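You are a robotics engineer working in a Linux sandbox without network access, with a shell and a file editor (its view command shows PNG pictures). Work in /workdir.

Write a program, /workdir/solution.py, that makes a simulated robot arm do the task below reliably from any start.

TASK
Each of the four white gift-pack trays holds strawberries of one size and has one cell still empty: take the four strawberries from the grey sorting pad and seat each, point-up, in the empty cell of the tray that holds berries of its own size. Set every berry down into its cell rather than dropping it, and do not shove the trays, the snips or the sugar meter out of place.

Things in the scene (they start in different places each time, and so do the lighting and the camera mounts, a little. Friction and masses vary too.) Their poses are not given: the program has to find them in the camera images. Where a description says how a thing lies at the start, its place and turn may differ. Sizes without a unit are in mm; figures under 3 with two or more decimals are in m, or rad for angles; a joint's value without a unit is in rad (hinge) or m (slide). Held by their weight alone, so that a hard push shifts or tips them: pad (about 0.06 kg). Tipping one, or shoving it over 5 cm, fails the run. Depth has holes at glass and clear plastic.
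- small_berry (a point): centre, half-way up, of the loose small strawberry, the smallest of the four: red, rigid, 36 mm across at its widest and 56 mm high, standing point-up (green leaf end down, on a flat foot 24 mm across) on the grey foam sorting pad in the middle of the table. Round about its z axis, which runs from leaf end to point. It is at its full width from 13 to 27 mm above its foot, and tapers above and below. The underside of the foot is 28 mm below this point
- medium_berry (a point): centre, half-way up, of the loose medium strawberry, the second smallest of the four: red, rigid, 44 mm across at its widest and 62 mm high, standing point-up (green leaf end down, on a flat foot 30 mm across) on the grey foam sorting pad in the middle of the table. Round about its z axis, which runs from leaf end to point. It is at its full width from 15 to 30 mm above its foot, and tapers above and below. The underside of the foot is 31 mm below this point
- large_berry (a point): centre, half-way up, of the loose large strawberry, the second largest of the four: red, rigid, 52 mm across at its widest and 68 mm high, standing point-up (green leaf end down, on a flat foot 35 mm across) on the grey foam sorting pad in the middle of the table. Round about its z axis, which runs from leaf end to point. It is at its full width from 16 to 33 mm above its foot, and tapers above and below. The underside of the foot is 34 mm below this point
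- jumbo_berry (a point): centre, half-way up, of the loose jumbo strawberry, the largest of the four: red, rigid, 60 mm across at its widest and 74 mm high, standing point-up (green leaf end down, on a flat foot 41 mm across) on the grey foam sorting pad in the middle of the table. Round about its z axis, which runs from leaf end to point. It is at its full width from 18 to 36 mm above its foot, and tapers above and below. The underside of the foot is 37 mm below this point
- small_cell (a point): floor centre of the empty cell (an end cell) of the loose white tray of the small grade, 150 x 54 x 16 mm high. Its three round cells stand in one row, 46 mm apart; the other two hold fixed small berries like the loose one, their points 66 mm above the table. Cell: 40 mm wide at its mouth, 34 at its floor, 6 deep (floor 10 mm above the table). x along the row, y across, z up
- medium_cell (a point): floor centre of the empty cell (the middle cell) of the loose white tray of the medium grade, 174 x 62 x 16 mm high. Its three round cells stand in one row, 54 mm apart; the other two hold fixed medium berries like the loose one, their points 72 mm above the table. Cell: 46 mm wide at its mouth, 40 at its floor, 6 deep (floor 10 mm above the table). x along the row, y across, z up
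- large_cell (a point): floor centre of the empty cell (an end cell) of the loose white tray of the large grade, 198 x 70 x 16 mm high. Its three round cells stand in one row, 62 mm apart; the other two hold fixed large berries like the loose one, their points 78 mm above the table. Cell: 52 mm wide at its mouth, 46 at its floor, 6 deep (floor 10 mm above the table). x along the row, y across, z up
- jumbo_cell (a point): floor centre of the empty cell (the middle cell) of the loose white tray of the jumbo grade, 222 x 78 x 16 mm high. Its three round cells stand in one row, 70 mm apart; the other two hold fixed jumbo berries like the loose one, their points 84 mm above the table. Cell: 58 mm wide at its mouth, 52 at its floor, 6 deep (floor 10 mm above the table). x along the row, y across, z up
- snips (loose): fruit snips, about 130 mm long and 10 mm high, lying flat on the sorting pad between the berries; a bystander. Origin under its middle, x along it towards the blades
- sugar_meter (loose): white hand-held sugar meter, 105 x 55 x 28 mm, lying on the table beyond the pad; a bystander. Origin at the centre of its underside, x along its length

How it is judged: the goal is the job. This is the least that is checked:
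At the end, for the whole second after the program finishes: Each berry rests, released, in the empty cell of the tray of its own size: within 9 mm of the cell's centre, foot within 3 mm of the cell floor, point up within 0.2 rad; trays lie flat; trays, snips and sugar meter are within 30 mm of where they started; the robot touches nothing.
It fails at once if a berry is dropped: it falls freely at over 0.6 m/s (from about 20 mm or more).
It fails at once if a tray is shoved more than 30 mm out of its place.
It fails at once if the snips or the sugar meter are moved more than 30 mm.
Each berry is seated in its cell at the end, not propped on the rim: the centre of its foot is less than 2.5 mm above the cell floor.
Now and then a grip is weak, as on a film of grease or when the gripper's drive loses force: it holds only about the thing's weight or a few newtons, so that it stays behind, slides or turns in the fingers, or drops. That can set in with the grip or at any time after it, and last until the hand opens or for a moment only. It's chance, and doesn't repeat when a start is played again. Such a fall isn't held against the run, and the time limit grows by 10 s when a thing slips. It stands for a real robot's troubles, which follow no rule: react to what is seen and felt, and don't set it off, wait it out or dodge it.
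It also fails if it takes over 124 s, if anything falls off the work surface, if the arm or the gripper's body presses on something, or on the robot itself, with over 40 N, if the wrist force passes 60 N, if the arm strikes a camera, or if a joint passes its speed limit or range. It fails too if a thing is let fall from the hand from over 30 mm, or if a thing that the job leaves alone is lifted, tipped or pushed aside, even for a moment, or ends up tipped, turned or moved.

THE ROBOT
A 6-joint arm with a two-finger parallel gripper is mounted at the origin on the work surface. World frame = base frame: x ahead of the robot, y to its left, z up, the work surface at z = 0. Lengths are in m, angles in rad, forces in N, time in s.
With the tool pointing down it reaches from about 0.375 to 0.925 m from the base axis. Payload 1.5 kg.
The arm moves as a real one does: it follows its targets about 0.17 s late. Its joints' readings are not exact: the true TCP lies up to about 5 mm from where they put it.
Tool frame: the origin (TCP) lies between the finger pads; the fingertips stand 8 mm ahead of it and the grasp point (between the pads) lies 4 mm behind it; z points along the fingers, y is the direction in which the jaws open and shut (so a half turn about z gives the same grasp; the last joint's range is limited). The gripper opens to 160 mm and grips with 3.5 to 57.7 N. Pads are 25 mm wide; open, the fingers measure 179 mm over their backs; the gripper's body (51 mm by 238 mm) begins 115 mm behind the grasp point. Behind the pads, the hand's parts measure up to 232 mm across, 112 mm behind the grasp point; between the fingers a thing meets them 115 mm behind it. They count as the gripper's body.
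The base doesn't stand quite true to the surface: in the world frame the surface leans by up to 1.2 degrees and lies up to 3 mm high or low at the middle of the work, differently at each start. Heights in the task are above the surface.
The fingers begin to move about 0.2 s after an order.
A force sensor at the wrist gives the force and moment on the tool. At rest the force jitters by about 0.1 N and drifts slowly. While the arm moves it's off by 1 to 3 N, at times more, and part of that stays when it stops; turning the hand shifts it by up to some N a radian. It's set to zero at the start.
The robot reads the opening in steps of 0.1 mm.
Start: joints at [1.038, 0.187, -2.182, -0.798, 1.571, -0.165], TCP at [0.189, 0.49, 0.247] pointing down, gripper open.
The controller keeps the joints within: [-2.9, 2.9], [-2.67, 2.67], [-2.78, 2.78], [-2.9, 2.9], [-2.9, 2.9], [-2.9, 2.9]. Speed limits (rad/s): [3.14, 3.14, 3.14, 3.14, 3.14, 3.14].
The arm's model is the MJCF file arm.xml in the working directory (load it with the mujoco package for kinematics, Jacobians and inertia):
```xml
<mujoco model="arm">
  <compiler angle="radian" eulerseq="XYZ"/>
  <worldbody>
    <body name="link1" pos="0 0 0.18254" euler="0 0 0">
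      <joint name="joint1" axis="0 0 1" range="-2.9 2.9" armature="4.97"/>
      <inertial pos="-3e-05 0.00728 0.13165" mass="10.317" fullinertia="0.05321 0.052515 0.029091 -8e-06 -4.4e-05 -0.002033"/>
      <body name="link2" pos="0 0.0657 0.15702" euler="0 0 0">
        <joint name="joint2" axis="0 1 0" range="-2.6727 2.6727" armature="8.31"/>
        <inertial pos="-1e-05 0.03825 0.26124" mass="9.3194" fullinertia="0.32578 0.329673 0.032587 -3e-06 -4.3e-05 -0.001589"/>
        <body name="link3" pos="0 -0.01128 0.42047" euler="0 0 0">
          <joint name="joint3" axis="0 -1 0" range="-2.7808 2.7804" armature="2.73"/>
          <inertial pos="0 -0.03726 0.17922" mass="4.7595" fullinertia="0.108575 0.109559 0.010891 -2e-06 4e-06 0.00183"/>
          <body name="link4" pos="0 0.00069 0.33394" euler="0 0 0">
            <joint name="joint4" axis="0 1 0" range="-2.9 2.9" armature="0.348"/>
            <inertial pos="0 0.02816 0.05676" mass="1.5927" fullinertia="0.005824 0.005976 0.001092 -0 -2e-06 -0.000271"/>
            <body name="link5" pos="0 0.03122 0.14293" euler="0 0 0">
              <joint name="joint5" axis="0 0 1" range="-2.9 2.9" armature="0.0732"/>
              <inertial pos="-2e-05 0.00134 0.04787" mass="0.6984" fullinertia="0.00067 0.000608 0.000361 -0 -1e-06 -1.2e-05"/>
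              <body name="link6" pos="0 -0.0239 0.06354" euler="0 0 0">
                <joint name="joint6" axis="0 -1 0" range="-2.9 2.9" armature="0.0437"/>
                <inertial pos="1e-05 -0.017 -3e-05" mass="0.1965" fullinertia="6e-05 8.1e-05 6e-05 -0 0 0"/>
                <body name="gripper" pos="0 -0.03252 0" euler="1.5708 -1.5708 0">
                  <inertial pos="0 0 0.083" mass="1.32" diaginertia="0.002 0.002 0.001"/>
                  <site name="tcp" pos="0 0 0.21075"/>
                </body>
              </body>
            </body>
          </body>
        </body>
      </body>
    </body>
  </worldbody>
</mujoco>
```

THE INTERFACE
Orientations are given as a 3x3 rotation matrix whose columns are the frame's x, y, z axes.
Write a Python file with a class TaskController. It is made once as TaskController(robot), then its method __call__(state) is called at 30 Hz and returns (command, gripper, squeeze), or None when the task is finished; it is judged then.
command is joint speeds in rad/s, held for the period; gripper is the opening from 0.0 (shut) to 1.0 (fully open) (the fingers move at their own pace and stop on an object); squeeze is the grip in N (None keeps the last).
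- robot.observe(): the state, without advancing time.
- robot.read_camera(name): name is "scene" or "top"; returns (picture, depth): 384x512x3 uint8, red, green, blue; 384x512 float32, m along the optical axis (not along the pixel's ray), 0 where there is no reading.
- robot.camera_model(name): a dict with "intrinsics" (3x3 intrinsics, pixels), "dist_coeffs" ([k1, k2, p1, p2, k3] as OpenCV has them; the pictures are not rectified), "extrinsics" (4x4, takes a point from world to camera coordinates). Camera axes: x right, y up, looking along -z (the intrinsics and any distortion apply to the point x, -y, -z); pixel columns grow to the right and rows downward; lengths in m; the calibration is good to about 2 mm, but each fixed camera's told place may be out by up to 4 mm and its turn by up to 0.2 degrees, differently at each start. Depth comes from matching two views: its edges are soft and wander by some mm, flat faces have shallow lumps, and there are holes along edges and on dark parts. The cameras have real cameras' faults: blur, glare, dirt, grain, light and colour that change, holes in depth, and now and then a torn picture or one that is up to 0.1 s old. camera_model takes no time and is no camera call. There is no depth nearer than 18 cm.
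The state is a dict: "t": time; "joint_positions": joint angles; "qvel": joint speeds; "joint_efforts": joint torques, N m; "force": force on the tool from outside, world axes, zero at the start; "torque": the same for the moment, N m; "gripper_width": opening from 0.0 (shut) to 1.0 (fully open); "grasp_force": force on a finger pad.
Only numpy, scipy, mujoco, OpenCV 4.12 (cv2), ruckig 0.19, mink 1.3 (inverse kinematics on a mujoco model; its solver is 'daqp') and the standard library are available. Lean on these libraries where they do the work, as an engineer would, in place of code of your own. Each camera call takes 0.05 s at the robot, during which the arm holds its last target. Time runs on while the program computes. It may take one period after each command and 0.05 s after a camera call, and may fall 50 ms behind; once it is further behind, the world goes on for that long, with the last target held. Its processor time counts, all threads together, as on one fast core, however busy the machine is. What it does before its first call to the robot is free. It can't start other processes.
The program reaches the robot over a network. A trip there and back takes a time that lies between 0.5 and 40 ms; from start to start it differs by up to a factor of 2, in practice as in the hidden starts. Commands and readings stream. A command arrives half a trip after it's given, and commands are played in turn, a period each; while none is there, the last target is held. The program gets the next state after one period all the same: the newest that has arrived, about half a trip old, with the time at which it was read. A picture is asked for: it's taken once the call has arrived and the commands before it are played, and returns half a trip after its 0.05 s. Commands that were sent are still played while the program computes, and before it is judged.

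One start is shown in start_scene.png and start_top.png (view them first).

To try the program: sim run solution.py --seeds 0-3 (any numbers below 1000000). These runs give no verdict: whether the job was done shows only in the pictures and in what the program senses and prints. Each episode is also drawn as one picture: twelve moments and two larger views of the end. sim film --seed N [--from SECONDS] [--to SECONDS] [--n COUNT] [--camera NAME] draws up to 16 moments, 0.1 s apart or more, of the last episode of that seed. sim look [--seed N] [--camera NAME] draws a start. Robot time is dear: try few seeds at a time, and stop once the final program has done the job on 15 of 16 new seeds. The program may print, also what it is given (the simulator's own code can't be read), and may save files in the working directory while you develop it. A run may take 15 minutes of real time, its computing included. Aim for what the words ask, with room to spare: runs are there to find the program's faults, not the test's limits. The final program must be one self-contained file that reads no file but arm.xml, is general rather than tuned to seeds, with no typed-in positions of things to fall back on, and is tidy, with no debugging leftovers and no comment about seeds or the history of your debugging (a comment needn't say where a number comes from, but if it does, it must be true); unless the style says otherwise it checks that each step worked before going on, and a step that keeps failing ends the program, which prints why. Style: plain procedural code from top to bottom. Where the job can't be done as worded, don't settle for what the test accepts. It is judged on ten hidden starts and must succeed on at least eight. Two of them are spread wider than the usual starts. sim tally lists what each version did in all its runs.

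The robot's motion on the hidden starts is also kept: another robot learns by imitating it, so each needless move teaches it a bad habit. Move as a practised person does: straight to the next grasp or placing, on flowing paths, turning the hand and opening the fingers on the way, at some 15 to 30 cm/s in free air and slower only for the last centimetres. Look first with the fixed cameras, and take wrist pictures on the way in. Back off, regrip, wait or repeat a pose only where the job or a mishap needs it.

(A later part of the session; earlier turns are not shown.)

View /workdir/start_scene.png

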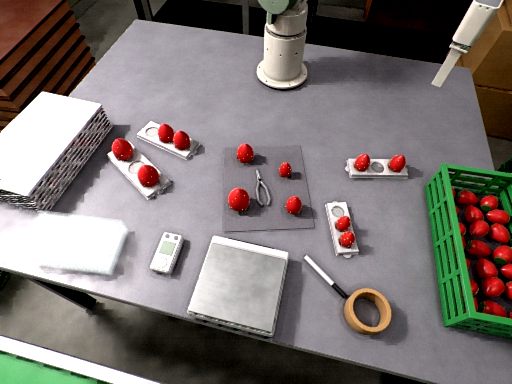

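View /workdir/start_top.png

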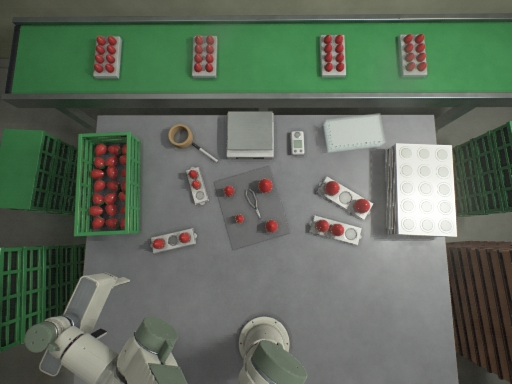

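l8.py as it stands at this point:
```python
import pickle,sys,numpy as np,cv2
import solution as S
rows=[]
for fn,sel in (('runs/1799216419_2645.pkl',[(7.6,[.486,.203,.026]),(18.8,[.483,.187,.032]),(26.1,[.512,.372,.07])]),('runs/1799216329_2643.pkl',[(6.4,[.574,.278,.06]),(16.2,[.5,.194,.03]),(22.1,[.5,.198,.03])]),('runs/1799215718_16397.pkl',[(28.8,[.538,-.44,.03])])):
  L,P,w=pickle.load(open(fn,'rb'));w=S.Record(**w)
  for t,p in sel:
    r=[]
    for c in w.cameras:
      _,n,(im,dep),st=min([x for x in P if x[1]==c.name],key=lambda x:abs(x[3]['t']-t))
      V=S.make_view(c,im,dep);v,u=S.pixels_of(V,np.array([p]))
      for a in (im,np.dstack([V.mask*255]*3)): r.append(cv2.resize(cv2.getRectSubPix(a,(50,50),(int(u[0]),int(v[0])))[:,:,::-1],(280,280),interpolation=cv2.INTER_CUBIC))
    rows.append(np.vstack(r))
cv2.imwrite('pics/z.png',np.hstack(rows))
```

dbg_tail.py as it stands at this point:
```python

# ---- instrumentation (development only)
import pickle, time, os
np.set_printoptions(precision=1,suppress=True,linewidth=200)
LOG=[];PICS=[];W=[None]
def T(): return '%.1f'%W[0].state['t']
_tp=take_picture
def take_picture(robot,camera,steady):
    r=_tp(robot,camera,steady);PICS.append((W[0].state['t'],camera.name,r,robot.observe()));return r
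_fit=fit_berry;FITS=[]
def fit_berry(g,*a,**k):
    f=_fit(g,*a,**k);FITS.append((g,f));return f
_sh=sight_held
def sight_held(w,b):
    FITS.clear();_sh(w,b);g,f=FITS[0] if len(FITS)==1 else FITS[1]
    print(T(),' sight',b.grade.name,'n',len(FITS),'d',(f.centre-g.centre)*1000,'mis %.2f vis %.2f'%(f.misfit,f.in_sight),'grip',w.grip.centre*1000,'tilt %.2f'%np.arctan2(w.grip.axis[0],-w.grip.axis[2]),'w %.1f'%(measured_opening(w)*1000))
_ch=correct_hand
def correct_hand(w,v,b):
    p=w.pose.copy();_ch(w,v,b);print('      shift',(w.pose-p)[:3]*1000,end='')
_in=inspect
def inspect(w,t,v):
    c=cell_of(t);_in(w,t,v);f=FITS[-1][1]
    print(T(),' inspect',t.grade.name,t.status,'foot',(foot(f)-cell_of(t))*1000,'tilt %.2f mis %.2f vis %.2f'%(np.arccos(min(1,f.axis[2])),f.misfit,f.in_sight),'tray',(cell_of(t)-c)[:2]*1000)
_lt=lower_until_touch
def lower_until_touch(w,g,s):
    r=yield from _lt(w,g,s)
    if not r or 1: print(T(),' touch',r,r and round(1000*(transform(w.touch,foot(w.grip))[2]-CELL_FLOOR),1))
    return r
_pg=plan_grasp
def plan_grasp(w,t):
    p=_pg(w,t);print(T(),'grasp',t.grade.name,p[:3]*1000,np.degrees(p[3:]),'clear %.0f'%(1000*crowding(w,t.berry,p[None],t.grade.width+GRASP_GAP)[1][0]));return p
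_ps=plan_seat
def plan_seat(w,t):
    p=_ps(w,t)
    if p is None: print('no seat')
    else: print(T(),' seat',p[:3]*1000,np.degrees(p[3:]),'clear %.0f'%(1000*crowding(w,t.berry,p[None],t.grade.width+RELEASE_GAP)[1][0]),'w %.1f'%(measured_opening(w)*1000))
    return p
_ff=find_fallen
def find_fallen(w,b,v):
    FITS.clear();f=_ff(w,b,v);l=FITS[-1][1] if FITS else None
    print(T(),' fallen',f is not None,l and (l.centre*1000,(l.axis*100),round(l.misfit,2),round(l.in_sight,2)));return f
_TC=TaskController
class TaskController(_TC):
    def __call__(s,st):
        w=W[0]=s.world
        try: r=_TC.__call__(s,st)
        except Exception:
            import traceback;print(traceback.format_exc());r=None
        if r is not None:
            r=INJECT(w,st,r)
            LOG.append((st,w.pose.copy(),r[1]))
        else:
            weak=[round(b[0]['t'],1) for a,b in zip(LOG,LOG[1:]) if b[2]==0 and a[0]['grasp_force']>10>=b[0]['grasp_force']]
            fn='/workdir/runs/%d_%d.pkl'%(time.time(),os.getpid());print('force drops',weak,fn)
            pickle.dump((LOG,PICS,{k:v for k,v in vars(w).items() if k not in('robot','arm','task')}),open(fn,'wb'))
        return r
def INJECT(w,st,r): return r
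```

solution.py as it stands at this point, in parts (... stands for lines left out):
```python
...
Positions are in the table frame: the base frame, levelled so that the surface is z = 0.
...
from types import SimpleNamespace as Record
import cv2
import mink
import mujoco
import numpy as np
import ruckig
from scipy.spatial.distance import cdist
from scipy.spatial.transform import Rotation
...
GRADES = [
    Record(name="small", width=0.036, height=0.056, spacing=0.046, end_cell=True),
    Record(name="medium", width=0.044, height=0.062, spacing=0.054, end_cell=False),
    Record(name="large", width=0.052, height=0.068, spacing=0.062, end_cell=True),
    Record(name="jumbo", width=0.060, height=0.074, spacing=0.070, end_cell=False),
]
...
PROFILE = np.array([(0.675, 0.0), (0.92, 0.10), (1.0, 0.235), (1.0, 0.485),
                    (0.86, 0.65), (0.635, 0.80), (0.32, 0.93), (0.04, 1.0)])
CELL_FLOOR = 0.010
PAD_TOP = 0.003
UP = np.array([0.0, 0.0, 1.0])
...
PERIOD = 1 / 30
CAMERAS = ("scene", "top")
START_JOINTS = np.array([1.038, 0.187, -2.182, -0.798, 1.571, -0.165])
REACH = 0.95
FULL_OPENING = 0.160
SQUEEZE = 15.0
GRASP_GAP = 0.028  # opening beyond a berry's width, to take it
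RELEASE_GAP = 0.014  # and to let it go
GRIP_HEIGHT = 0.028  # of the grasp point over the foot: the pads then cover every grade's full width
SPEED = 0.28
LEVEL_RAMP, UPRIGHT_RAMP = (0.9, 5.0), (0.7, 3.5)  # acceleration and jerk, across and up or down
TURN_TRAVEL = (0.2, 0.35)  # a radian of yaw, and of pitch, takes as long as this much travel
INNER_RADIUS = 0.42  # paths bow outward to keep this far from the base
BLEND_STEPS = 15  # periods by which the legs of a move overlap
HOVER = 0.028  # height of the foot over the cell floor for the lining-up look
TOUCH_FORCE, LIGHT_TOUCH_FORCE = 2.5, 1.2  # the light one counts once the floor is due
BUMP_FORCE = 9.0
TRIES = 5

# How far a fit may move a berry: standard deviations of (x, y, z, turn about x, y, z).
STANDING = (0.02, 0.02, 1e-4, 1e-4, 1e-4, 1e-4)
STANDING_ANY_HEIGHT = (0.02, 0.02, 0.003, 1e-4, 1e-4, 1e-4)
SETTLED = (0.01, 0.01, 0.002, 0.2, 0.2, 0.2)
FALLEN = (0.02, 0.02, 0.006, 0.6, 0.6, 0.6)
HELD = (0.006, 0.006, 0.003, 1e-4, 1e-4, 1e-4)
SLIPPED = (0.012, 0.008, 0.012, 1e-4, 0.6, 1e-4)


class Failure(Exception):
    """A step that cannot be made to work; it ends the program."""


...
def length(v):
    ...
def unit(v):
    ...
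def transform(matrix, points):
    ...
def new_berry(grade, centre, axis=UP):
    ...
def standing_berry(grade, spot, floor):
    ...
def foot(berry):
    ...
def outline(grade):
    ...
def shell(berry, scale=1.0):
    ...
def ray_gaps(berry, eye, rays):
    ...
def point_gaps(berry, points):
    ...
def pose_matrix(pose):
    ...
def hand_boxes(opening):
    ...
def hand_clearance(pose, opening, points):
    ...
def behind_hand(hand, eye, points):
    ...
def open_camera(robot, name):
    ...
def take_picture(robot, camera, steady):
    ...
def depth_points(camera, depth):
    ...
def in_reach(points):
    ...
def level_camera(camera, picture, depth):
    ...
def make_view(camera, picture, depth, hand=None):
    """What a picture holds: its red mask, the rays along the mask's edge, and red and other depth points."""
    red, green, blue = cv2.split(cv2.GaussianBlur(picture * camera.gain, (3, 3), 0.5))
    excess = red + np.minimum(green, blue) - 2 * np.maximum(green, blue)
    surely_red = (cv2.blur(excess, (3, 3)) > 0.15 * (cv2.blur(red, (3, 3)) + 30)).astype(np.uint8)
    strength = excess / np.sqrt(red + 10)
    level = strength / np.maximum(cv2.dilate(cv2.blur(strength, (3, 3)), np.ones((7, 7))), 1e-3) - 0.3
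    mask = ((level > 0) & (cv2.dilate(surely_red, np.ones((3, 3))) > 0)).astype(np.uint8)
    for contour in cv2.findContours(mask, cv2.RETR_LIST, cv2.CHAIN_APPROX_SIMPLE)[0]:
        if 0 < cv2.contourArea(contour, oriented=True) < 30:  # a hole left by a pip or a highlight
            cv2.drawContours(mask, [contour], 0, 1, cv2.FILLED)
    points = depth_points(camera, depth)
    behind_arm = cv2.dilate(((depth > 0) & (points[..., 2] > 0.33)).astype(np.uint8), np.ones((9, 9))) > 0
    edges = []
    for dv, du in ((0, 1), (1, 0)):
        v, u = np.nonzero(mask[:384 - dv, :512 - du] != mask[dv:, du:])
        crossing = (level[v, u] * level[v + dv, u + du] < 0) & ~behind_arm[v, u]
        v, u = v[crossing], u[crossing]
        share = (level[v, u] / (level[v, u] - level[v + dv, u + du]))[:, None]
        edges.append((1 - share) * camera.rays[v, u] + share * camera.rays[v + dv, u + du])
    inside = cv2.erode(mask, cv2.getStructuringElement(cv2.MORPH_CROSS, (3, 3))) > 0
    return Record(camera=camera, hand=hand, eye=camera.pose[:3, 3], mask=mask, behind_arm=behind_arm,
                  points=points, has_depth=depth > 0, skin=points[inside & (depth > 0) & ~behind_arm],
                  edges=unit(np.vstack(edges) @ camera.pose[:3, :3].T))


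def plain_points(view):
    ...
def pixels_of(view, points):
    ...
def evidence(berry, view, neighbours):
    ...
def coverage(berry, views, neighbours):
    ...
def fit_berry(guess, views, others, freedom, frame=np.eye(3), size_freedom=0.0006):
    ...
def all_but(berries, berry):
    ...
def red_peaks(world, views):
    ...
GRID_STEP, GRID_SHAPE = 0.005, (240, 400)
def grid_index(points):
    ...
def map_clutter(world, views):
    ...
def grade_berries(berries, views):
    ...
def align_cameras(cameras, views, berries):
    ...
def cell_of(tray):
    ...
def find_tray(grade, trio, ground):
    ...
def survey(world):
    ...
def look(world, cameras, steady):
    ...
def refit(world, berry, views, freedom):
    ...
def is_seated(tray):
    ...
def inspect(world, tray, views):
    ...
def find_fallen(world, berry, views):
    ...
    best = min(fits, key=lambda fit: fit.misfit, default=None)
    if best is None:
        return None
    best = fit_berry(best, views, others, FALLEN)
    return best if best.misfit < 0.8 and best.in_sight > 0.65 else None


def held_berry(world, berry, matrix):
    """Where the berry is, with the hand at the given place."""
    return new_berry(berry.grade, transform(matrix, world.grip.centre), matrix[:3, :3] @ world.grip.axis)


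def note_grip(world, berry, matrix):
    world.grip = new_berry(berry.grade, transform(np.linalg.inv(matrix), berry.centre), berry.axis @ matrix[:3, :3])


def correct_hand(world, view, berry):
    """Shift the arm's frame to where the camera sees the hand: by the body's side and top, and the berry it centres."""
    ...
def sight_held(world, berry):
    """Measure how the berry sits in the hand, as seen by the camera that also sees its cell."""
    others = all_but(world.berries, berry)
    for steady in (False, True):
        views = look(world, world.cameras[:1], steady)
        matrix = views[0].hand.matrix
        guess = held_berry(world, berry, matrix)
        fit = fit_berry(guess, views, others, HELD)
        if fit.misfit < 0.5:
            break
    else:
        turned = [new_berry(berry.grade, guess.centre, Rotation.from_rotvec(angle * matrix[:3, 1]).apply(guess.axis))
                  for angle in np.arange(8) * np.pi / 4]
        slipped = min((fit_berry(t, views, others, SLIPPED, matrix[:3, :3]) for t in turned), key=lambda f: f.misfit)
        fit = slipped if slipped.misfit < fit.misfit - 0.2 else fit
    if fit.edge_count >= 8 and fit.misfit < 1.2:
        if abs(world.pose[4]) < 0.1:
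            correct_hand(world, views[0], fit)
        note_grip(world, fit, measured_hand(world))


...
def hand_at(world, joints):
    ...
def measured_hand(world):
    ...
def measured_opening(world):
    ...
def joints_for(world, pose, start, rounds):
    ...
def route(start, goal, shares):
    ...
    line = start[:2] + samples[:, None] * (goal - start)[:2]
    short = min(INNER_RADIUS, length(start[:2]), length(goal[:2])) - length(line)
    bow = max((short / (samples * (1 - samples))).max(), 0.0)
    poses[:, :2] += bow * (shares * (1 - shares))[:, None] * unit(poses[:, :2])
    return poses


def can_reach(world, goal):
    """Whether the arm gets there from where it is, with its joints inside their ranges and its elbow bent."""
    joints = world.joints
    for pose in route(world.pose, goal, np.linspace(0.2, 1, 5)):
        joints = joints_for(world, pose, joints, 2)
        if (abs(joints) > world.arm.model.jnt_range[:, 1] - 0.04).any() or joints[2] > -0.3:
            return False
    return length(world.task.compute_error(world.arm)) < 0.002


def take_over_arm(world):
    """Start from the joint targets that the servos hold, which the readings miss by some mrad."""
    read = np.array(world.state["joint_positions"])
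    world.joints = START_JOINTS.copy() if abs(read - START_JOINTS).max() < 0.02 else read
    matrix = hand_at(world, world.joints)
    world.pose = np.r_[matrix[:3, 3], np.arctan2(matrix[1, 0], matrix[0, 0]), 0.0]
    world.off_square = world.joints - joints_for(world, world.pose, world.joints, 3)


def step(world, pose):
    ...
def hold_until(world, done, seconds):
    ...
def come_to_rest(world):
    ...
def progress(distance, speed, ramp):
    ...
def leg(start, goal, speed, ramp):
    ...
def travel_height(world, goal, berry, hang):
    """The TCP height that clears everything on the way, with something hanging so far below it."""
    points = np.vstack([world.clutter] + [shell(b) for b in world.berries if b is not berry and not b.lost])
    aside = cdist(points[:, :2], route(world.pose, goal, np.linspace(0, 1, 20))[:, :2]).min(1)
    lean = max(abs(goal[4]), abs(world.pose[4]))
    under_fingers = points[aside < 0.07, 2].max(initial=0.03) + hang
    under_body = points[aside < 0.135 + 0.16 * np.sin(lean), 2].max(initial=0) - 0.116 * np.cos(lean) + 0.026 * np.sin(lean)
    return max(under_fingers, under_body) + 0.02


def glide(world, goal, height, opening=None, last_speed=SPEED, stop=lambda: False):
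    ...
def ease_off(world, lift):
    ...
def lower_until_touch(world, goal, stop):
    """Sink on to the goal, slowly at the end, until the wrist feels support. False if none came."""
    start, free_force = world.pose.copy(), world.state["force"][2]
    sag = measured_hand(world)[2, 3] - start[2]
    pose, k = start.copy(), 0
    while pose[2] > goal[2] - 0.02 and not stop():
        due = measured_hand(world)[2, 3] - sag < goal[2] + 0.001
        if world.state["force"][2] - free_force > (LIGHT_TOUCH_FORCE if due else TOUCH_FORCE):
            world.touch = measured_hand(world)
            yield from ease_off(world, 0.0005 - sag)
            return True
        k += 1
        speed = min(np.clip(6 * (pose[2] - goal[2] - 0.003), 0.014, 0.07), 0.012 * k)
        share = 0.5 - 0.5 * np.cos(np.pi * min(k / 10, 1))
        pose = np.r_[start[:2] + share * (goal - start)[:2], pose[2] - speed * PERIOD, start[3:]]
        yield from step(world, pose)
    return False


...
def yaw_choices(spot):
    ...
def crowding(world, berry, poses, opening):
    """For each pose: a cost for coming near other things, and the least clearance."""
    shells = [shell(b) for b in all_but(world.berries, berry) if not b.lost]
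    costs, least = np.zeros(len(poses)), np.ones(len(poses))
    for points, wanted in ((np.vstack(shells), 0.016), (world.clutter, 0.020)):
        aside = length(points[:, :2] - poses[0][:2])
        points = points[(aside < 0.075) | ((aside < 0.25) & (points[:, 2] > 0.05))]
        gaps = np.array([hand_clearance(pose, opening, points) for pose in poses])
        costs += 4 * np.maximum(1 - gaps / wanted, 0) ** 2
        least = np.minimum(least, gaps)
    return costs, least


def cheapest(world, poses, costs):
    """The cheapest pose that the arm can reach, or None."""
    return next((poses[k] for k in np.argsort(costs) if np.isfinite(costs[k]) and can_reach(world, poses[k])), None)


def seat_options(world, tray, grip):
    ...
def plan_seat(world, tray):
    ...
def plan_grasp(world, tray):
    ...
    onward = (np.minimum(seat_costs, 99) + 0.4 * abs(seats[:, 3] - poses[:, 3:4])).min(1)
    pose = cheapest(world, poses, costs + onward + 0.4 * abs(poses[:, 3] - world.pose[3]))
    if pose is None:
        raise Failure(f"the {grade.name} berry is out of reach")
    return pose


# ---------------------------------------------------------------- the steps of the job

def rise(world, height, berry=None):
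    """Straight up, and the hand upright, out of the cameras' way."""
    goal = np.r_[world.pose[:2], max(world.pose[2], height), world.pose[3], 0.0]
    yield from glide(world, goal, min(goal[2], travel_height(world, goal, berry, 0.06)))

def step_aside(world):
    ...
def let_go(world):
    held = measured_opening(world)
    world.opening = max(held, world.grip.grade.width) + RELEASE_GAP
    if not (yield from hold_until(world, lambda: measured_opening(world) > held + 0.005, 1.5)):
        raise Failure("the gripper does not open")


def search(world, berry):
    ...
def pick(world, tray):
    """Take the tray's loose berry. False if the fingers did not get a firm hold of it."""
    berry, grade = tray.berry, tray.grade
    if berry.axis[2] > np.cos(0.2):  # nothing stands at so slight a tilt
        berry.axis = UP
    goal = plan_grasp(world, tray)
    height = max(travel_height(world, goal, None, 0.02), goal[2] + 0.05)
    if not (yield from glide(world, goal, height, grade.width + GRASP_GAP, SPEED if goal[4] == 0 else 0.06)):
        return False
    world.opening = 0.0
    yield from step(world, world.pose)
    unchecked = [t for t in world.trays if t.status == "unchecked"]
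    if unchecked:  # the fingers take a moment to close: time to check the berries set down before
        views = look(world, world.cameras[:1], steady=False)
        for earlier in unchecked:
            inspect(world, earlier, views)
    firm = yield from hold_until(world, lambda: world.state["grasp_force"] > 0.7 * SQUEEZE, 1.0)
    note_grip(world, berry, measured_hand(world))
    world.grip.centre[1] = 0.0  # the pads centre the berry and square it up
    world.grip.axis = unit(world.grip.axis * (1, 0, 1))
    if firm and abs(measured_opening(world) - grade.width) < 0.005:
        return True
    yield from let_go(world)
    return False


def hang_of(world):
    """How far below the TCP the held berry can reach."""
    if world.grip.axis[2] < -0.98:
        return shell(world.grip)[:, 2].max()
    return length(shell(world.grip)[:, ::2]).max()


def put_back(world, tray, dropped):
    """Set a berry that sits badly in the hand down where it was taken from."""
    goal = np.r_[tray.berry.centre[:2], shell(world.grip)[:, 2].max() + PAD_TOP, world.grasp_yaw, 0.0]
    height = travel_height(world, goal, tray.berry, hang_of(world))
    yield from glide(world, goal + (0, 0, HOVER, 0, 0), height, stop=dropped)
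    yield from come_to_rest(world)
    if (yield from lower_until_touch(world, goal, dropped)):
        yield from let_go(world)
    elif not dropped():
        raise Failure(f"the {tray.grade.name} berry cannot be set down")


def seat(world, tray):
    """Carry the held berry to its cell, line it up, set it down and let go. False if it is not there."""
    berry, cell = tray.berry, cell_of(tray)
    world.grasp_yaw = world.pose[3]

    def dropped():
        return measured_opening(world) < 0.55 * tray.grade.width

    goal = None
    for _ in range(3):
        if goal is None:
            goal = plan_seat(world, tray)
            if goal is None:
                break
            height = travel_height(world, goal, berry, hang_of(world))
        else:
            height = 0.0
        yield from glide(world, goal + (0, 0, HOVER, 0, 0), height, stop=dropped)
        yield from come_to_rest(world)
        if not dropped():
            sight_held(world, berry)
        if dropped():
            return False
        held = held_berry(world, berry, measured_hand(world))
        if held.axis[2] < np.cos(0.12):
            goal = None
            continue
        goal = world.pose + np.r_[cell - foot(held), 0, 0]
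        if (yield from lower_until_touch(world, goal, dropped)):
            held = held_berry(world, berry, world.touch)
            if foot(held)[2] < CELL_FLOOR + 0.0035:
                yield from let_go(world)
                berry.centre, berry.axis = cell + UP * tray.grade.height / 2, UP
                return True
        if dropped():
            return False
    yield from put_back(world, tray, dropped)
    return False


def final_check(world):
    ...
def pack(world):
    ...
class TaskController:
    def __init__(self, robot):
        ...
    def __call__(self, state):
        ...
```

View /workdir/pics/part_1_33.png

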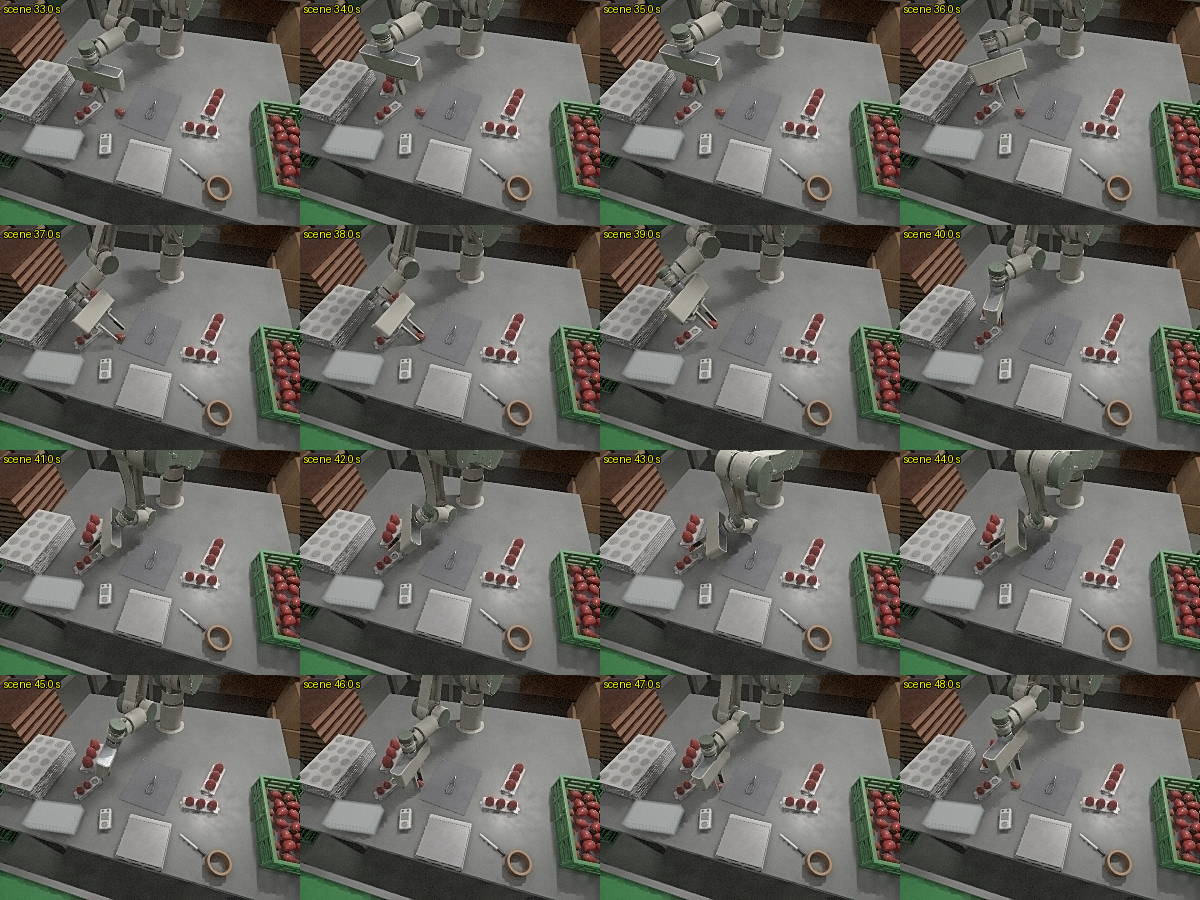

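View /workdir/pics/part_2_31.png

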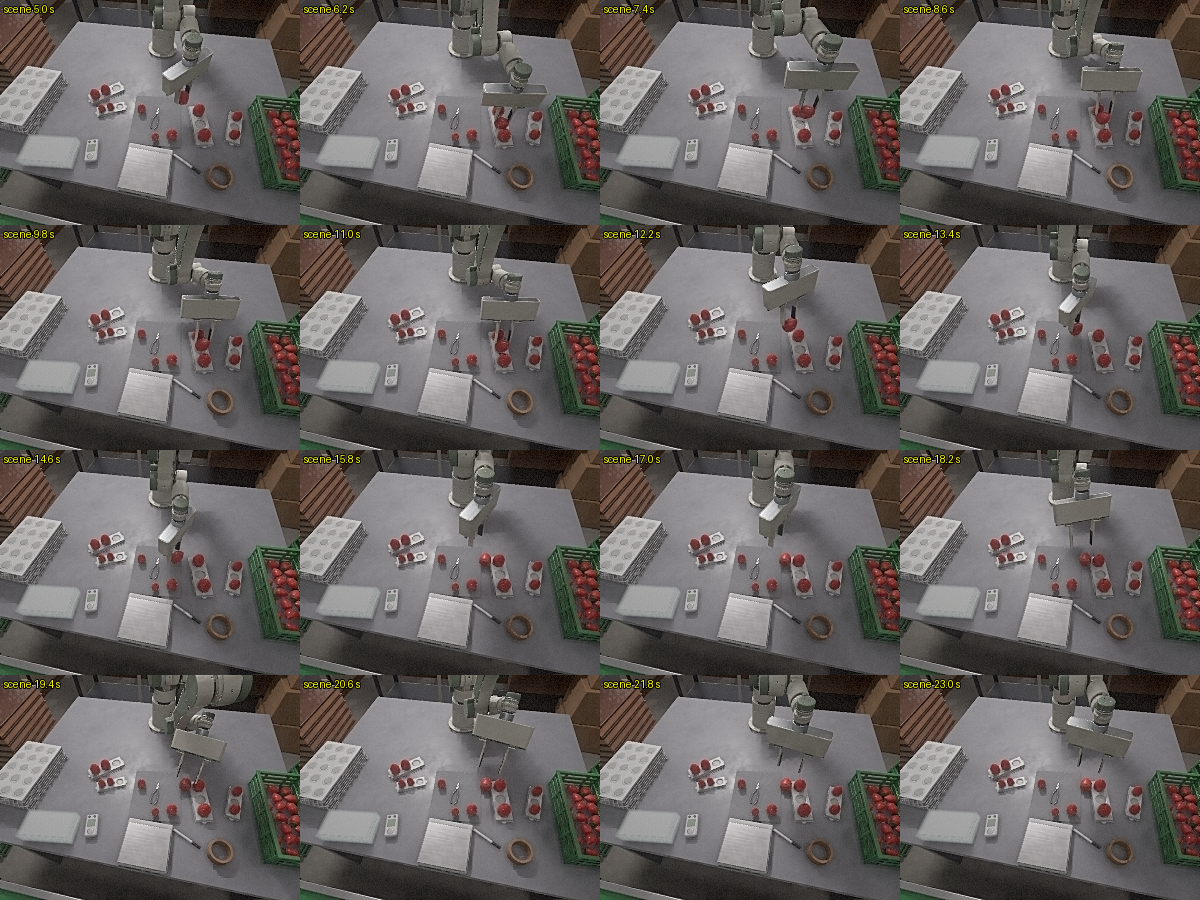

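```bash
cd /workdir; python - <<'E'
s=open('solution.py').read()
def rep(a,b):
    global s
    assert s.count(a)==1,a
    s=s.replace(a,b)
def between(a,b,new):
    global s
    i=s.index(a);j=s.index(b,i);s=s[:i]+new+s[j:]
rep('''    strength = excess / np.sqrt(red + 10)
''','''    leaf = np.maximum(green - 1.25 * blue - 3, 0)
    strength = (np.maximum(red - green, 0) + 1.5 * leaf) / np.sqrt(red + 10)
''')
rep("np.ones((7, 7))), 1e-3) - 0.3\n","np.ones((7, 7))), 1e-3) - 0.35\n")
rep("cv2.dilate(surely_red, np.ones((3, 3)))","cv2.dilate(surely_red, np.ones((5, 5)))")
rep("SLIPPED = (0.012, 0.008, 0.012, 1e-4, 0.6, 1e-4)","SLIPPED = (0.012, 0.008, 0.012, 0.1, 0.6, 0.1)")
rep("HOVER = 0.028","HOVER = 0.026")
rep("0.014, 0.07), 0.012 * k)","0.014, 0.055), 0.012 * k)")
rep("TRIES = 5","MAX_PITCH = 1.1\nTRIES = 6")
between("def can_reach","def take_over_arm",'''def obstacles(world, but):
    return np.vstack([world.clutter] + [shell(b) for b in all_but(world.berries, but) if not b.lost])


def can_reach(world, goal, berry):
    """Whether the arm gets there within its joints' ranges, not stretched or folded, and with its wrist clear."""
    joints = world.joints
    for pose in route(world.pose, goal, np.linspace(0.2, 1, 5)):
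        joints = joints_for(world, pose, joints, 2)
        if (abs(joints) > world.arm.model.jnt_range[:, 1] - 0.04).any() or joints[2] > -0.3 or joints[3] < -2.4:
            return False
    links = np.array([world.arm.data.body(name).xpos for name in ("link4", "link5", "link6")])
    wrist = transform(np.linalg.inv(world.table), np.vstack([links, links[:2].mean(0)]))
    room = min(wrist[:, 2].min(), cdist(wrist, obstacles(world, berry)).min())
    return room > 0.09 and length(world.task.compute_error(world.arm)) < 0.002


''')
rep("    points = np.vstack([world.clutter] + [shell(b) for b in world.berries if b is not berry and not b.lost])\n","    points = obstacles(world, berry)\n")
between("    under_fingers =","def glide",'''    under_fingers = points[aside < 0.07, 2].max(initial=0.03) + hang
    under_body = points[aside < 0.135 + 0.3 * np.sin(lean), 2].max(initial=0) - 0.116 * np.cos(lean) + 0.16 * np.sin(lean)
    return max(under_fingers, under_body) + 0.02


''')
rep("(aside < 0.25) & (points[:, 2] > 0.05)","(aside < 0.3) & (points[:, 2] > 0.045)")
between("def cheapest","# ---------------------------------------------------------------- the steps",'''def cheapest(world, berry, poses, costs):
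    """The index of the cheapest pose that the arm can reach, turning the hand included; None if there is none."""
    costs = costs + TURN_COST * abs(poses[:, 3] - world.pose[3])
    return next((k for k in np.argsort(costs) if np.isfinite(costs[k]) and can_reach(world, poses[k], berry)), None)


def upright_pitch(grip):
    """The pitch of the hand that stands a berry upright, if it is held like this."""
    return np.arctan2(-grip.axis[0], -grip.axis[2])


def set_down_options(world, berry, grip, spot, pitch):
    """Hand poses that rest a berry, held like this, on the spot, and their costs."""
    poses = np.array([(0, 0, 0, yaw, pitch) for yaw in yaw_choices(spot)])
    for pose in poses:
        hanging = held_berry(grip, pose_matrix(pose))
        pose[:3] = spot - (*hanging.centre[:2], shell(hanging)[:, 2].min())
    costs, least = crowding(world, berry, poses, berry.grade.width + RELEASE_GAP)
    # The scene camera sees the berry only if the jaws do not point at it.
    to_camera = world.cameras[0].pose[:2, 3] - spot[:2]
    facing = abs(np.cos(poses[:, 3] - np.arctan2(to_camera[1], to_camera[0])))
    costs += 6 * np.maximum(0.75 - facing, 0)
    return poses, np.where(least > (0.003 if abs(pitch) > 0.3 else -0.003), costs, np.inf)


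def plan_seat(world, tray):
    """The hand pose that stands the held berry in its cell; None if it cannot be done with this grip."""
    pitch = upright_pitch(world.grip)
    if abs(pitch) > MAX_PITCH or abs(world.grip.axis[1]) > 0.2:
        return None
    poses, costs = set_down_options(world, tray.berry, world.grip, cell_of(tray), pitch)
    best = cheapest(world, tray.berry, poses, costs)
    return None if best is None else poses[best]


def plan_rest(world, berry):
    """A hand pose that rests the held berry on a free part of the table, as upright as the grip allows."""
    spots = np.array([(radius * np.cos(bearing), radius * np.sin(bearing), 0.0)
                      for radius in np.arange(0.44, 0.7, 0.03) for bearing in np.arange(-1.0, 1.01, 0.05)])
    room = cdist(spots[:, :2], obstacles(world, berry)[:, :2]).min(1)
    spots = spots[np.argsort(length(spots[:, :2] - world.pose[:2]) - 6 * np.minimum(room, 0.09))]
    wanted = upright_pitch(world.grip) if abs(world.grip.axis[1]) < 0.5 else 0.0
    for limit in (MAX_PITCH, 0.7, 0.0):
        for spot in spots[:12:3]:
            poses, costs = set_down_options(world, berry, world.grip, spot, np.clip(wanted, -limit, limit))
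            best = cheapest(world, berry, poses, costs)
            if best is not None:
                return poses[best]
    raise Failure(f"there is no room to set the {berry.grade.name} berry down")


def grasp_options(berry):
    """(hand pose, width between the pads, cost) for each way to take the berry.

    A fallen berry is taken with the hand leaning part of its tilt, so that leaning the other way stands
    it up. If it is hemmed in at the sides it can be taken end to end, to be moved into the open.
    """
    grade, options = berry.grade, []
    for yaw in yaw_choices(berry.centre):
        skew = abs(berry.axis @ (-np.sin(yaw), np.cos(yaw), 0))
        tilt = np.arctan2(berry.axis @ (np.cos(yaw), np.sin(yaw), 0), berry.axis[2])
        waist = foot(berry) + berry.axis * GRIP_HEIGHT
        if skew < 0.3 and abs(tilt) < 0.4:
            options.append((np.r_[waist, yaw, 0.0], grade.width, 4 * skew))
        elif skew < 0.3:
            options += [(np.r_[waist + 0.002 * berry.axis + lift * UP, yaw, np.clip(share * tilt, -MAX_PITCH, MAX_PITCH)],
                         grade.width, 4 * skew + 60 * lift + 5 * (0.5 - share))
                        for lift in (0.0, 0.004, 0.008) for share in (0.5, 0.35, 0.15)]
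        elif skew > 0.9:
            options.append((np.r_[berry.centre, yaw, 0.0], grade.height, 3 + 20 * (1 - skew)))
    return options


def plan_grasp(world, tray):
    """The hand pose in which to take the tray's loose berry, and the width that the fingers should meet."""
    berry, grade = tray.berry, tray.grade
    poses, widths, costs = map(np.array, zip(*grasp_options(berry)))
    for pose in poses:
        pose[:3] += 0.004 * pose_matrix(pose)[:3, 2]  # from the grasp point to the TCP
    tip_heights = poses[:, 2] - 0.008 * np.cos(poses[:, 4]) - 0.0125 * abs(np.sin(poses[:, 4]))
    costs += 400 * np.maximum(0.009 - tip_heights, 0)
    for width in np.unique(widths):
        crowded, least = crowding(world, berry, poses[widths == width], width + GRASP_GAP)
        costs[widths == width] += np.where(least > -0.005, crowded, np.inf)
    usual_grip = new_berry(grade, (0, 0, GRIP_HEIGHT - 0.004 - grade.height / 2), -UP)
    seats, seat_costs = set_down_options(world, berry, usual_grip, cell_of(tray), 0.0)
    costs += (np.minimum(seat_costs, 99) + TURN_COST * abs(seats[:, 3] - poses[:, 3:4])).min(1)
    best = cheapest(world, berry, poses, costs)
    if best is None:
        raise Failure(f"the fingers cannot get at the {grade.name} berry")
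    return poses[best], widths[best]


''')
rep("MAX_PITCH = 1.1\n","MAX_PITCH = 1.1\nTURN_COST = 0.4  # per radian, on the scale of the other costs of a hand pose\n")
between("def held_berry","def note_grip",'''def held_berry(grip, matrix):
    """Where a berry is, given its place in the tool frame and the hand's place."""
    return new_berry(grip.grade, transform(matrix, grip.centre), matrix[:3, :3] @ grip.axis)


''')
s=s.replace("held_berry(world, berry, ","held_berry(world.grip, ")
rep("    world.opening = max(held, world.grip.grade.width) + RELEASE_GAP","    world.opening = min(max(held, world.grip.grade.width) + RELEASE_GAP, FULL_OPENING)")
rep('''    goal = plan_grasp(world, tray)
    height = max(travel_height(world, goal, None, 0.02), goal[2] + 0.05)
    if not (yield from glide(world, goal, height, grade.width + GRASP_GAP, SPEED if goal[4] == 0 else 0.06)):
''','''    goal, width = plan_grasp(world, tray)
    height = max(travel_height(world, goal, None, 0.02), goal[2] + 0.05)
    if berry.axis[2] < 1:  # beside a fallen berry the fingertips come close to the table: end slowly
        arrived = ((yield from glide(world, goal + (0, 0, 0.05, 0, 0), height, width + GRASP_GAP))
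                   and (yield from glide(world, goal, 0.0, last_speed=0.05)))
    else:
        arrived = yield from glide(world, goal, height, width + GRASP_GAP)
    if not arrived:
''')
rep('''    world.grip.axis = unit(world.grip.axis * (1, 0, 1))
    if firm and abs(measured_opening(world) - grade.width) < 0.005:''','''    world.grip.axis = unit(world.grip.axis * ((1, 0, 1) if width == grade.width else (0, 1, 0)))
    if firm and abs(measured_opening(world) - width) < 0.005:''')
between("def put_back","    yield from glide(world, goal + (0, 0, HOVER",'''def rest(world, tray, dropped):
    """Set a berry that sits badly in the hand down in the open, to be taken afresh."""
    goal = plan_rest(world, tray.berry)
    height = travel_height(world, goal, tray.berry, hang_of(world))
''')
rep("yield from put_back(world","yield from rest(world")
rep("    world.grasp_yaw = world.pose[3]\n","")
open('solution.py','w').write(s)
s=open('dbg_tail.py').read()
s=s.replace("p=_pg(w,t);print","p,wd=_pg(w,t);print").replace("t.grade.width+GRASP_GAP)[1][0]));return p","wd+GRASP_GAP)[1][0]),wd);return p,wd")
s=s.replace("PICS.append((W[0].state['t'],camera.name,r,robot.observe()))","PICS.append((W[0].state['t'],camera.name,r,robot.observe()));del PICS[36:]")
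s=s.replace("_ff=find_fallen","""_pr=plan_rest
def plan_rest(w,b):
    p=_pr(w,b);print(T(),' rest',p[:3]*1000,np.degrees(p[3:]));return p
_ff=find_fallen""")
open('dbg_tail.py','w').write(s)
E
OMP_NUM_THREADS=1 python t4.py | head -12; python l8.py
cat > inj2_tail.py <<'E'

# drop the berries over open table and record how they lie (development only)
def pack(world):
    survey(world);take_over_arm(world);rng=np.random.default_rng()
    for tray in world.trays:
        yield from pick(world,tray)
        g=plan_rest(world,tray.berry);g[2]=.11;g[4]=rng.uniform(.7,1.1)*rng.choice([-1,1]);g[3]=np.arctan2(g[1],g[0])+rng.choice([-1.3,1.3])
        g[2]=.07
        yield from glide(world,g,.17);yield from come_to_rest(world);yield from let_go(world);tray.berry.lost=True
        yield from search(world,tray.berry)
    world.pose0=None
    yield from glide(world,np.array([.19,.49,.25,1.2,0]),.25);yield from come_to_rest(world)
    for _ in range(2): look(world,world.cameras,True)
E
cat solution.py dbg_tail.py inj2_tail.py > inj2.py; sim run inj2.py --seeds 33,34 | grep -v inspect
```

View /workdir/pics/z.png

```text
0 0.92 rep 0.3 [35.1 35.4 36.4 42.7 43.4 44.7 51.8 51.9 53.3 58.8 59.2 61.2] [ 45.7 108.2  62.1 140.1] 0.16 [ 0.1 -0.4]
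1 0.92 rep 0.1 [35.7 35.9 36.5 43.7 44.  44.2 51.9 52.1 52.5 59.5 59.8 60. ] [ 45.4 108.3  61.6 140. ] 0.17 [-0.2 -0.4]
2 0.91 rep 0.2 [36.2 36.3 36.6 43.  43.5 44.3 51.9 51.9 53.  58.8 59.2 60.4] [ 45.2 107.7  60.7 139.5] 0.16 [-0.2 -0.3]
3 0.9 rep 0.2 [35.7 35.8 36.5 43.  43.2 44.6 51.6 52.  52.3 59.  60.  60.8] [ 44.7 108.8  61.  139.8] 0.15 [-0.3 -0.6]
4 0.88 rep 0.1 [35.8 36.1 37.6 43.6 44.3 45.5 50.3 50.4 53.1 58.4 58.9 61.2] [ 45.9 107.9  61.5 139.8] 0.16 [-0.6 -0.9]
5 0.83 rep 0.3 [35.8 35.9 37.  43.9 44.7 45.3 51.3 51.9 53.  59.6 59.7 60.6] [ 45.1 108.1  61.6 140.4] 0.15 [-0.3 -0.3]
6 0.93 rep 0.1 [36.3 36.4 36.5 42.9 43.4 44.4 51.4 51.4 52.2 58.9 60.  60. ] [ 44.8 107.3  61.5 140.8] 0.23 [-0.8 -0.3]
7 0.96 rep 0.2 [35.2 35.7 36.3 43.9 44.  44.8 51.1 51.3 52.8 59.2 59.9 60.8] [ 45.3 107.4  61.  139.9] 0.17 [-0.5 -0.9]
8 0.83 rep 0.1 [35.8 35.8 36.6 43.4 43.4 44.7 52.1 52.5 52.5 59.2 59.7 60.3] [ 45.5 107.9  61.3 140.3] 0.13 [-0.3 -0.7]
9 0.78 rep 0.3 [35.5 36.1 36.3 43.8 43.9 44.1 51.7 51.9 52.6 59.6 59.8 60. ] [ 45.1 108.   61.8 140.1] 0.13 [-0.  -0.6]
10 0.82 rep 0.4 [36.1 36.2 36.3 44.3 44.3 44.3 51.2 51.4 52.  59.  59.4 60.4] [ 45.9 108.6  61.  140.2] 0.17 [-0.4 -1. ]
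11 0.79 rep 0.1 [35.9 36.6 37.8 42.4 42.5 45.4 51.6 51.9 52.5 58.3 58.8 61.1] [ 45.3 108.5  61.1 140.5] 0.13 [-0.3 -0.8]
seed 33: ran (44.98 s, 2.76 s of it while the program computed)
  peaks (forces smoothed over 0.04 s; joint_speed as a share of its limit): {'wrist_N': 3.02, 'joint_speed': 0.76}
  printed:
    0.0 grasp small [633.1  46.6  27. ] [64.4  0. ] clear 20 0.036
    4.5  rest [649.   32.3  25. ] [54.4 -0. ]
    11.2  fallen True (array([633.7,  57.5,  18.3]), array([-39.6,  89.4, -21.1]), np.float64(0.08), np.float64(1.0))
    11.8  fallen True (array([633.3,  57.5,  17.5]), array([-39.9,  89. , -22.1]), np.float64(0.09), np.float64(1.0))
    11.8 grasp medium [621.7 -72.   26.9] [-66.8   0. ] clear 58 0.044
    13.9  rest [642.3 -98.2  25.1] [-111.7   -0.1]
    20.1  fallen True (array([655. , -65. ,  24.7]), array([39.2, 92. ,  0.3]), np.float64(0.15), np.float64(1.0))
    20.7  fallen True (array([655. , -65. ,  24.7]), array([39.3, 91.9, -0.1]), np.float64(0.15), np.float64(1.0))
    20.7 grasp large [477.4  84.9  27.4] [27.3  0. ] clear 18 0.052
    23.2  rest [421.6 130.6  25.2] [25.8 -0.2]
    28.9  fallen True (array([438.4,  97.1,  28.9]), array([ 56.5, -82.4,   3. ]), np.float64(0.17), np.float64(1.0))
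    29.5  fallen True (array([438.4,  97.1,  28.9]), array([ 57. , -82.1,   3.3]), np.float64(0.16), np.float64(1.0))
    29.5 grasp jumbo [445.6 -49.3  27.4] [-32.1   0. ] clear 17 0.06
    31.8  rest [ 421.7 -130.5   25. ] [-17.2  -0.2]
    38.6  fallen True (array([ 431.5, -245.1,   26.9]), array([-53.4, -84.6,   2. ]), np.float64(0.14), np.float64(1.0))
    39.3  fallen True (array([ 432.4, -244.2,   27.9]), array([-52.8, -84.9,   2.7]), np.float64(0.13), np.float64(1.0))
    force drops [] /workdir/runs/1799217003_21255.pkl
seed 34: ran (43.95 s, 2.17 s of it while the program computed)
  peaks (forces smoothed over 0.04 s; joint_speed as a share of its limit): {'wrist_N': 2.67, 'joint_speed': 0.76}
  printed:
    0.0 grasp small [641.8 -11.8  27. ] [127.9   0. ] clear 20 0.036
    4.6  rest [679.6  -0.7  25. ] [60.2  0.1]
    10.1  fallen True (array([726.2,  29.6,  16.6]), array([18.2, 98.1,  7. ]), np.float64(0.73), np.float64(1.0))
    10.7  fallen True (array([726.4,  30.1,  17. ]), array([19.2, 97.8,  8.2]), np.float64(0.74), np.float64(1.0))
    10.7 grasp medium [616.6  57.8  26.5] [74.1  0. ] clear 35 0.044
    12.6  rest [571.8 146.   25.1] [40.1 -0. ]
    18.8  fallen True (array([551.3, 182.3,  20. ]), array([-50. ,  86.6,   1. ]), np.float64(0.12), np.float64(1.0))
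    19.4  fallen True (array([551.3, 182.2,  20.1]), array([-50.2,  86.4,   2.5]), np.float64(0.11), np.float64(1.0))
    19.4 grasp large [481.   73.7  25.8] [-60.   0.] clear 22 0.052
    21.5  rest [491.1  98.7  25.1] [-31.5  -0.1]
    28.3  fallen True (array([483.3,  60.8,  27.4]), array([ -0.9, -99.1, -13.1]), np.float64(0.2), np.float64(1.0))
    28.9  fallen True (array([483.3,  60.9,  27.2]), array([ -1.3, -99.1, -13. ]), np.float64(0.21), np.float64(1.0))
    28.9 grasp jumbo [484.1 -70.8  24.5] [129.2   0. ] clear 14 0.06
    31.1  rest [ 477.2 -148.9   25. ] [68.8  0.2]
    37.6  fallen True (array([ 522.2, -140.8,   27. ]), array([ 35.4,  92.8, -11.9]), np.float64(0.13), np.float64(1.0))
    38.1  fallen True (array([ 522.1, -140.8,   27.1]), array([ 35.2,  92.8, -12.5]), np.float64(0.12), np.float64(1.0))
    force drops [] /workdir/runs/1799217004_21256.pkl
seed 33 drawn, picture: /workdir/pics/film_33_33.png
seed 34 drawn, picture: /workdir/pics/film_33_34.png
2 run
```

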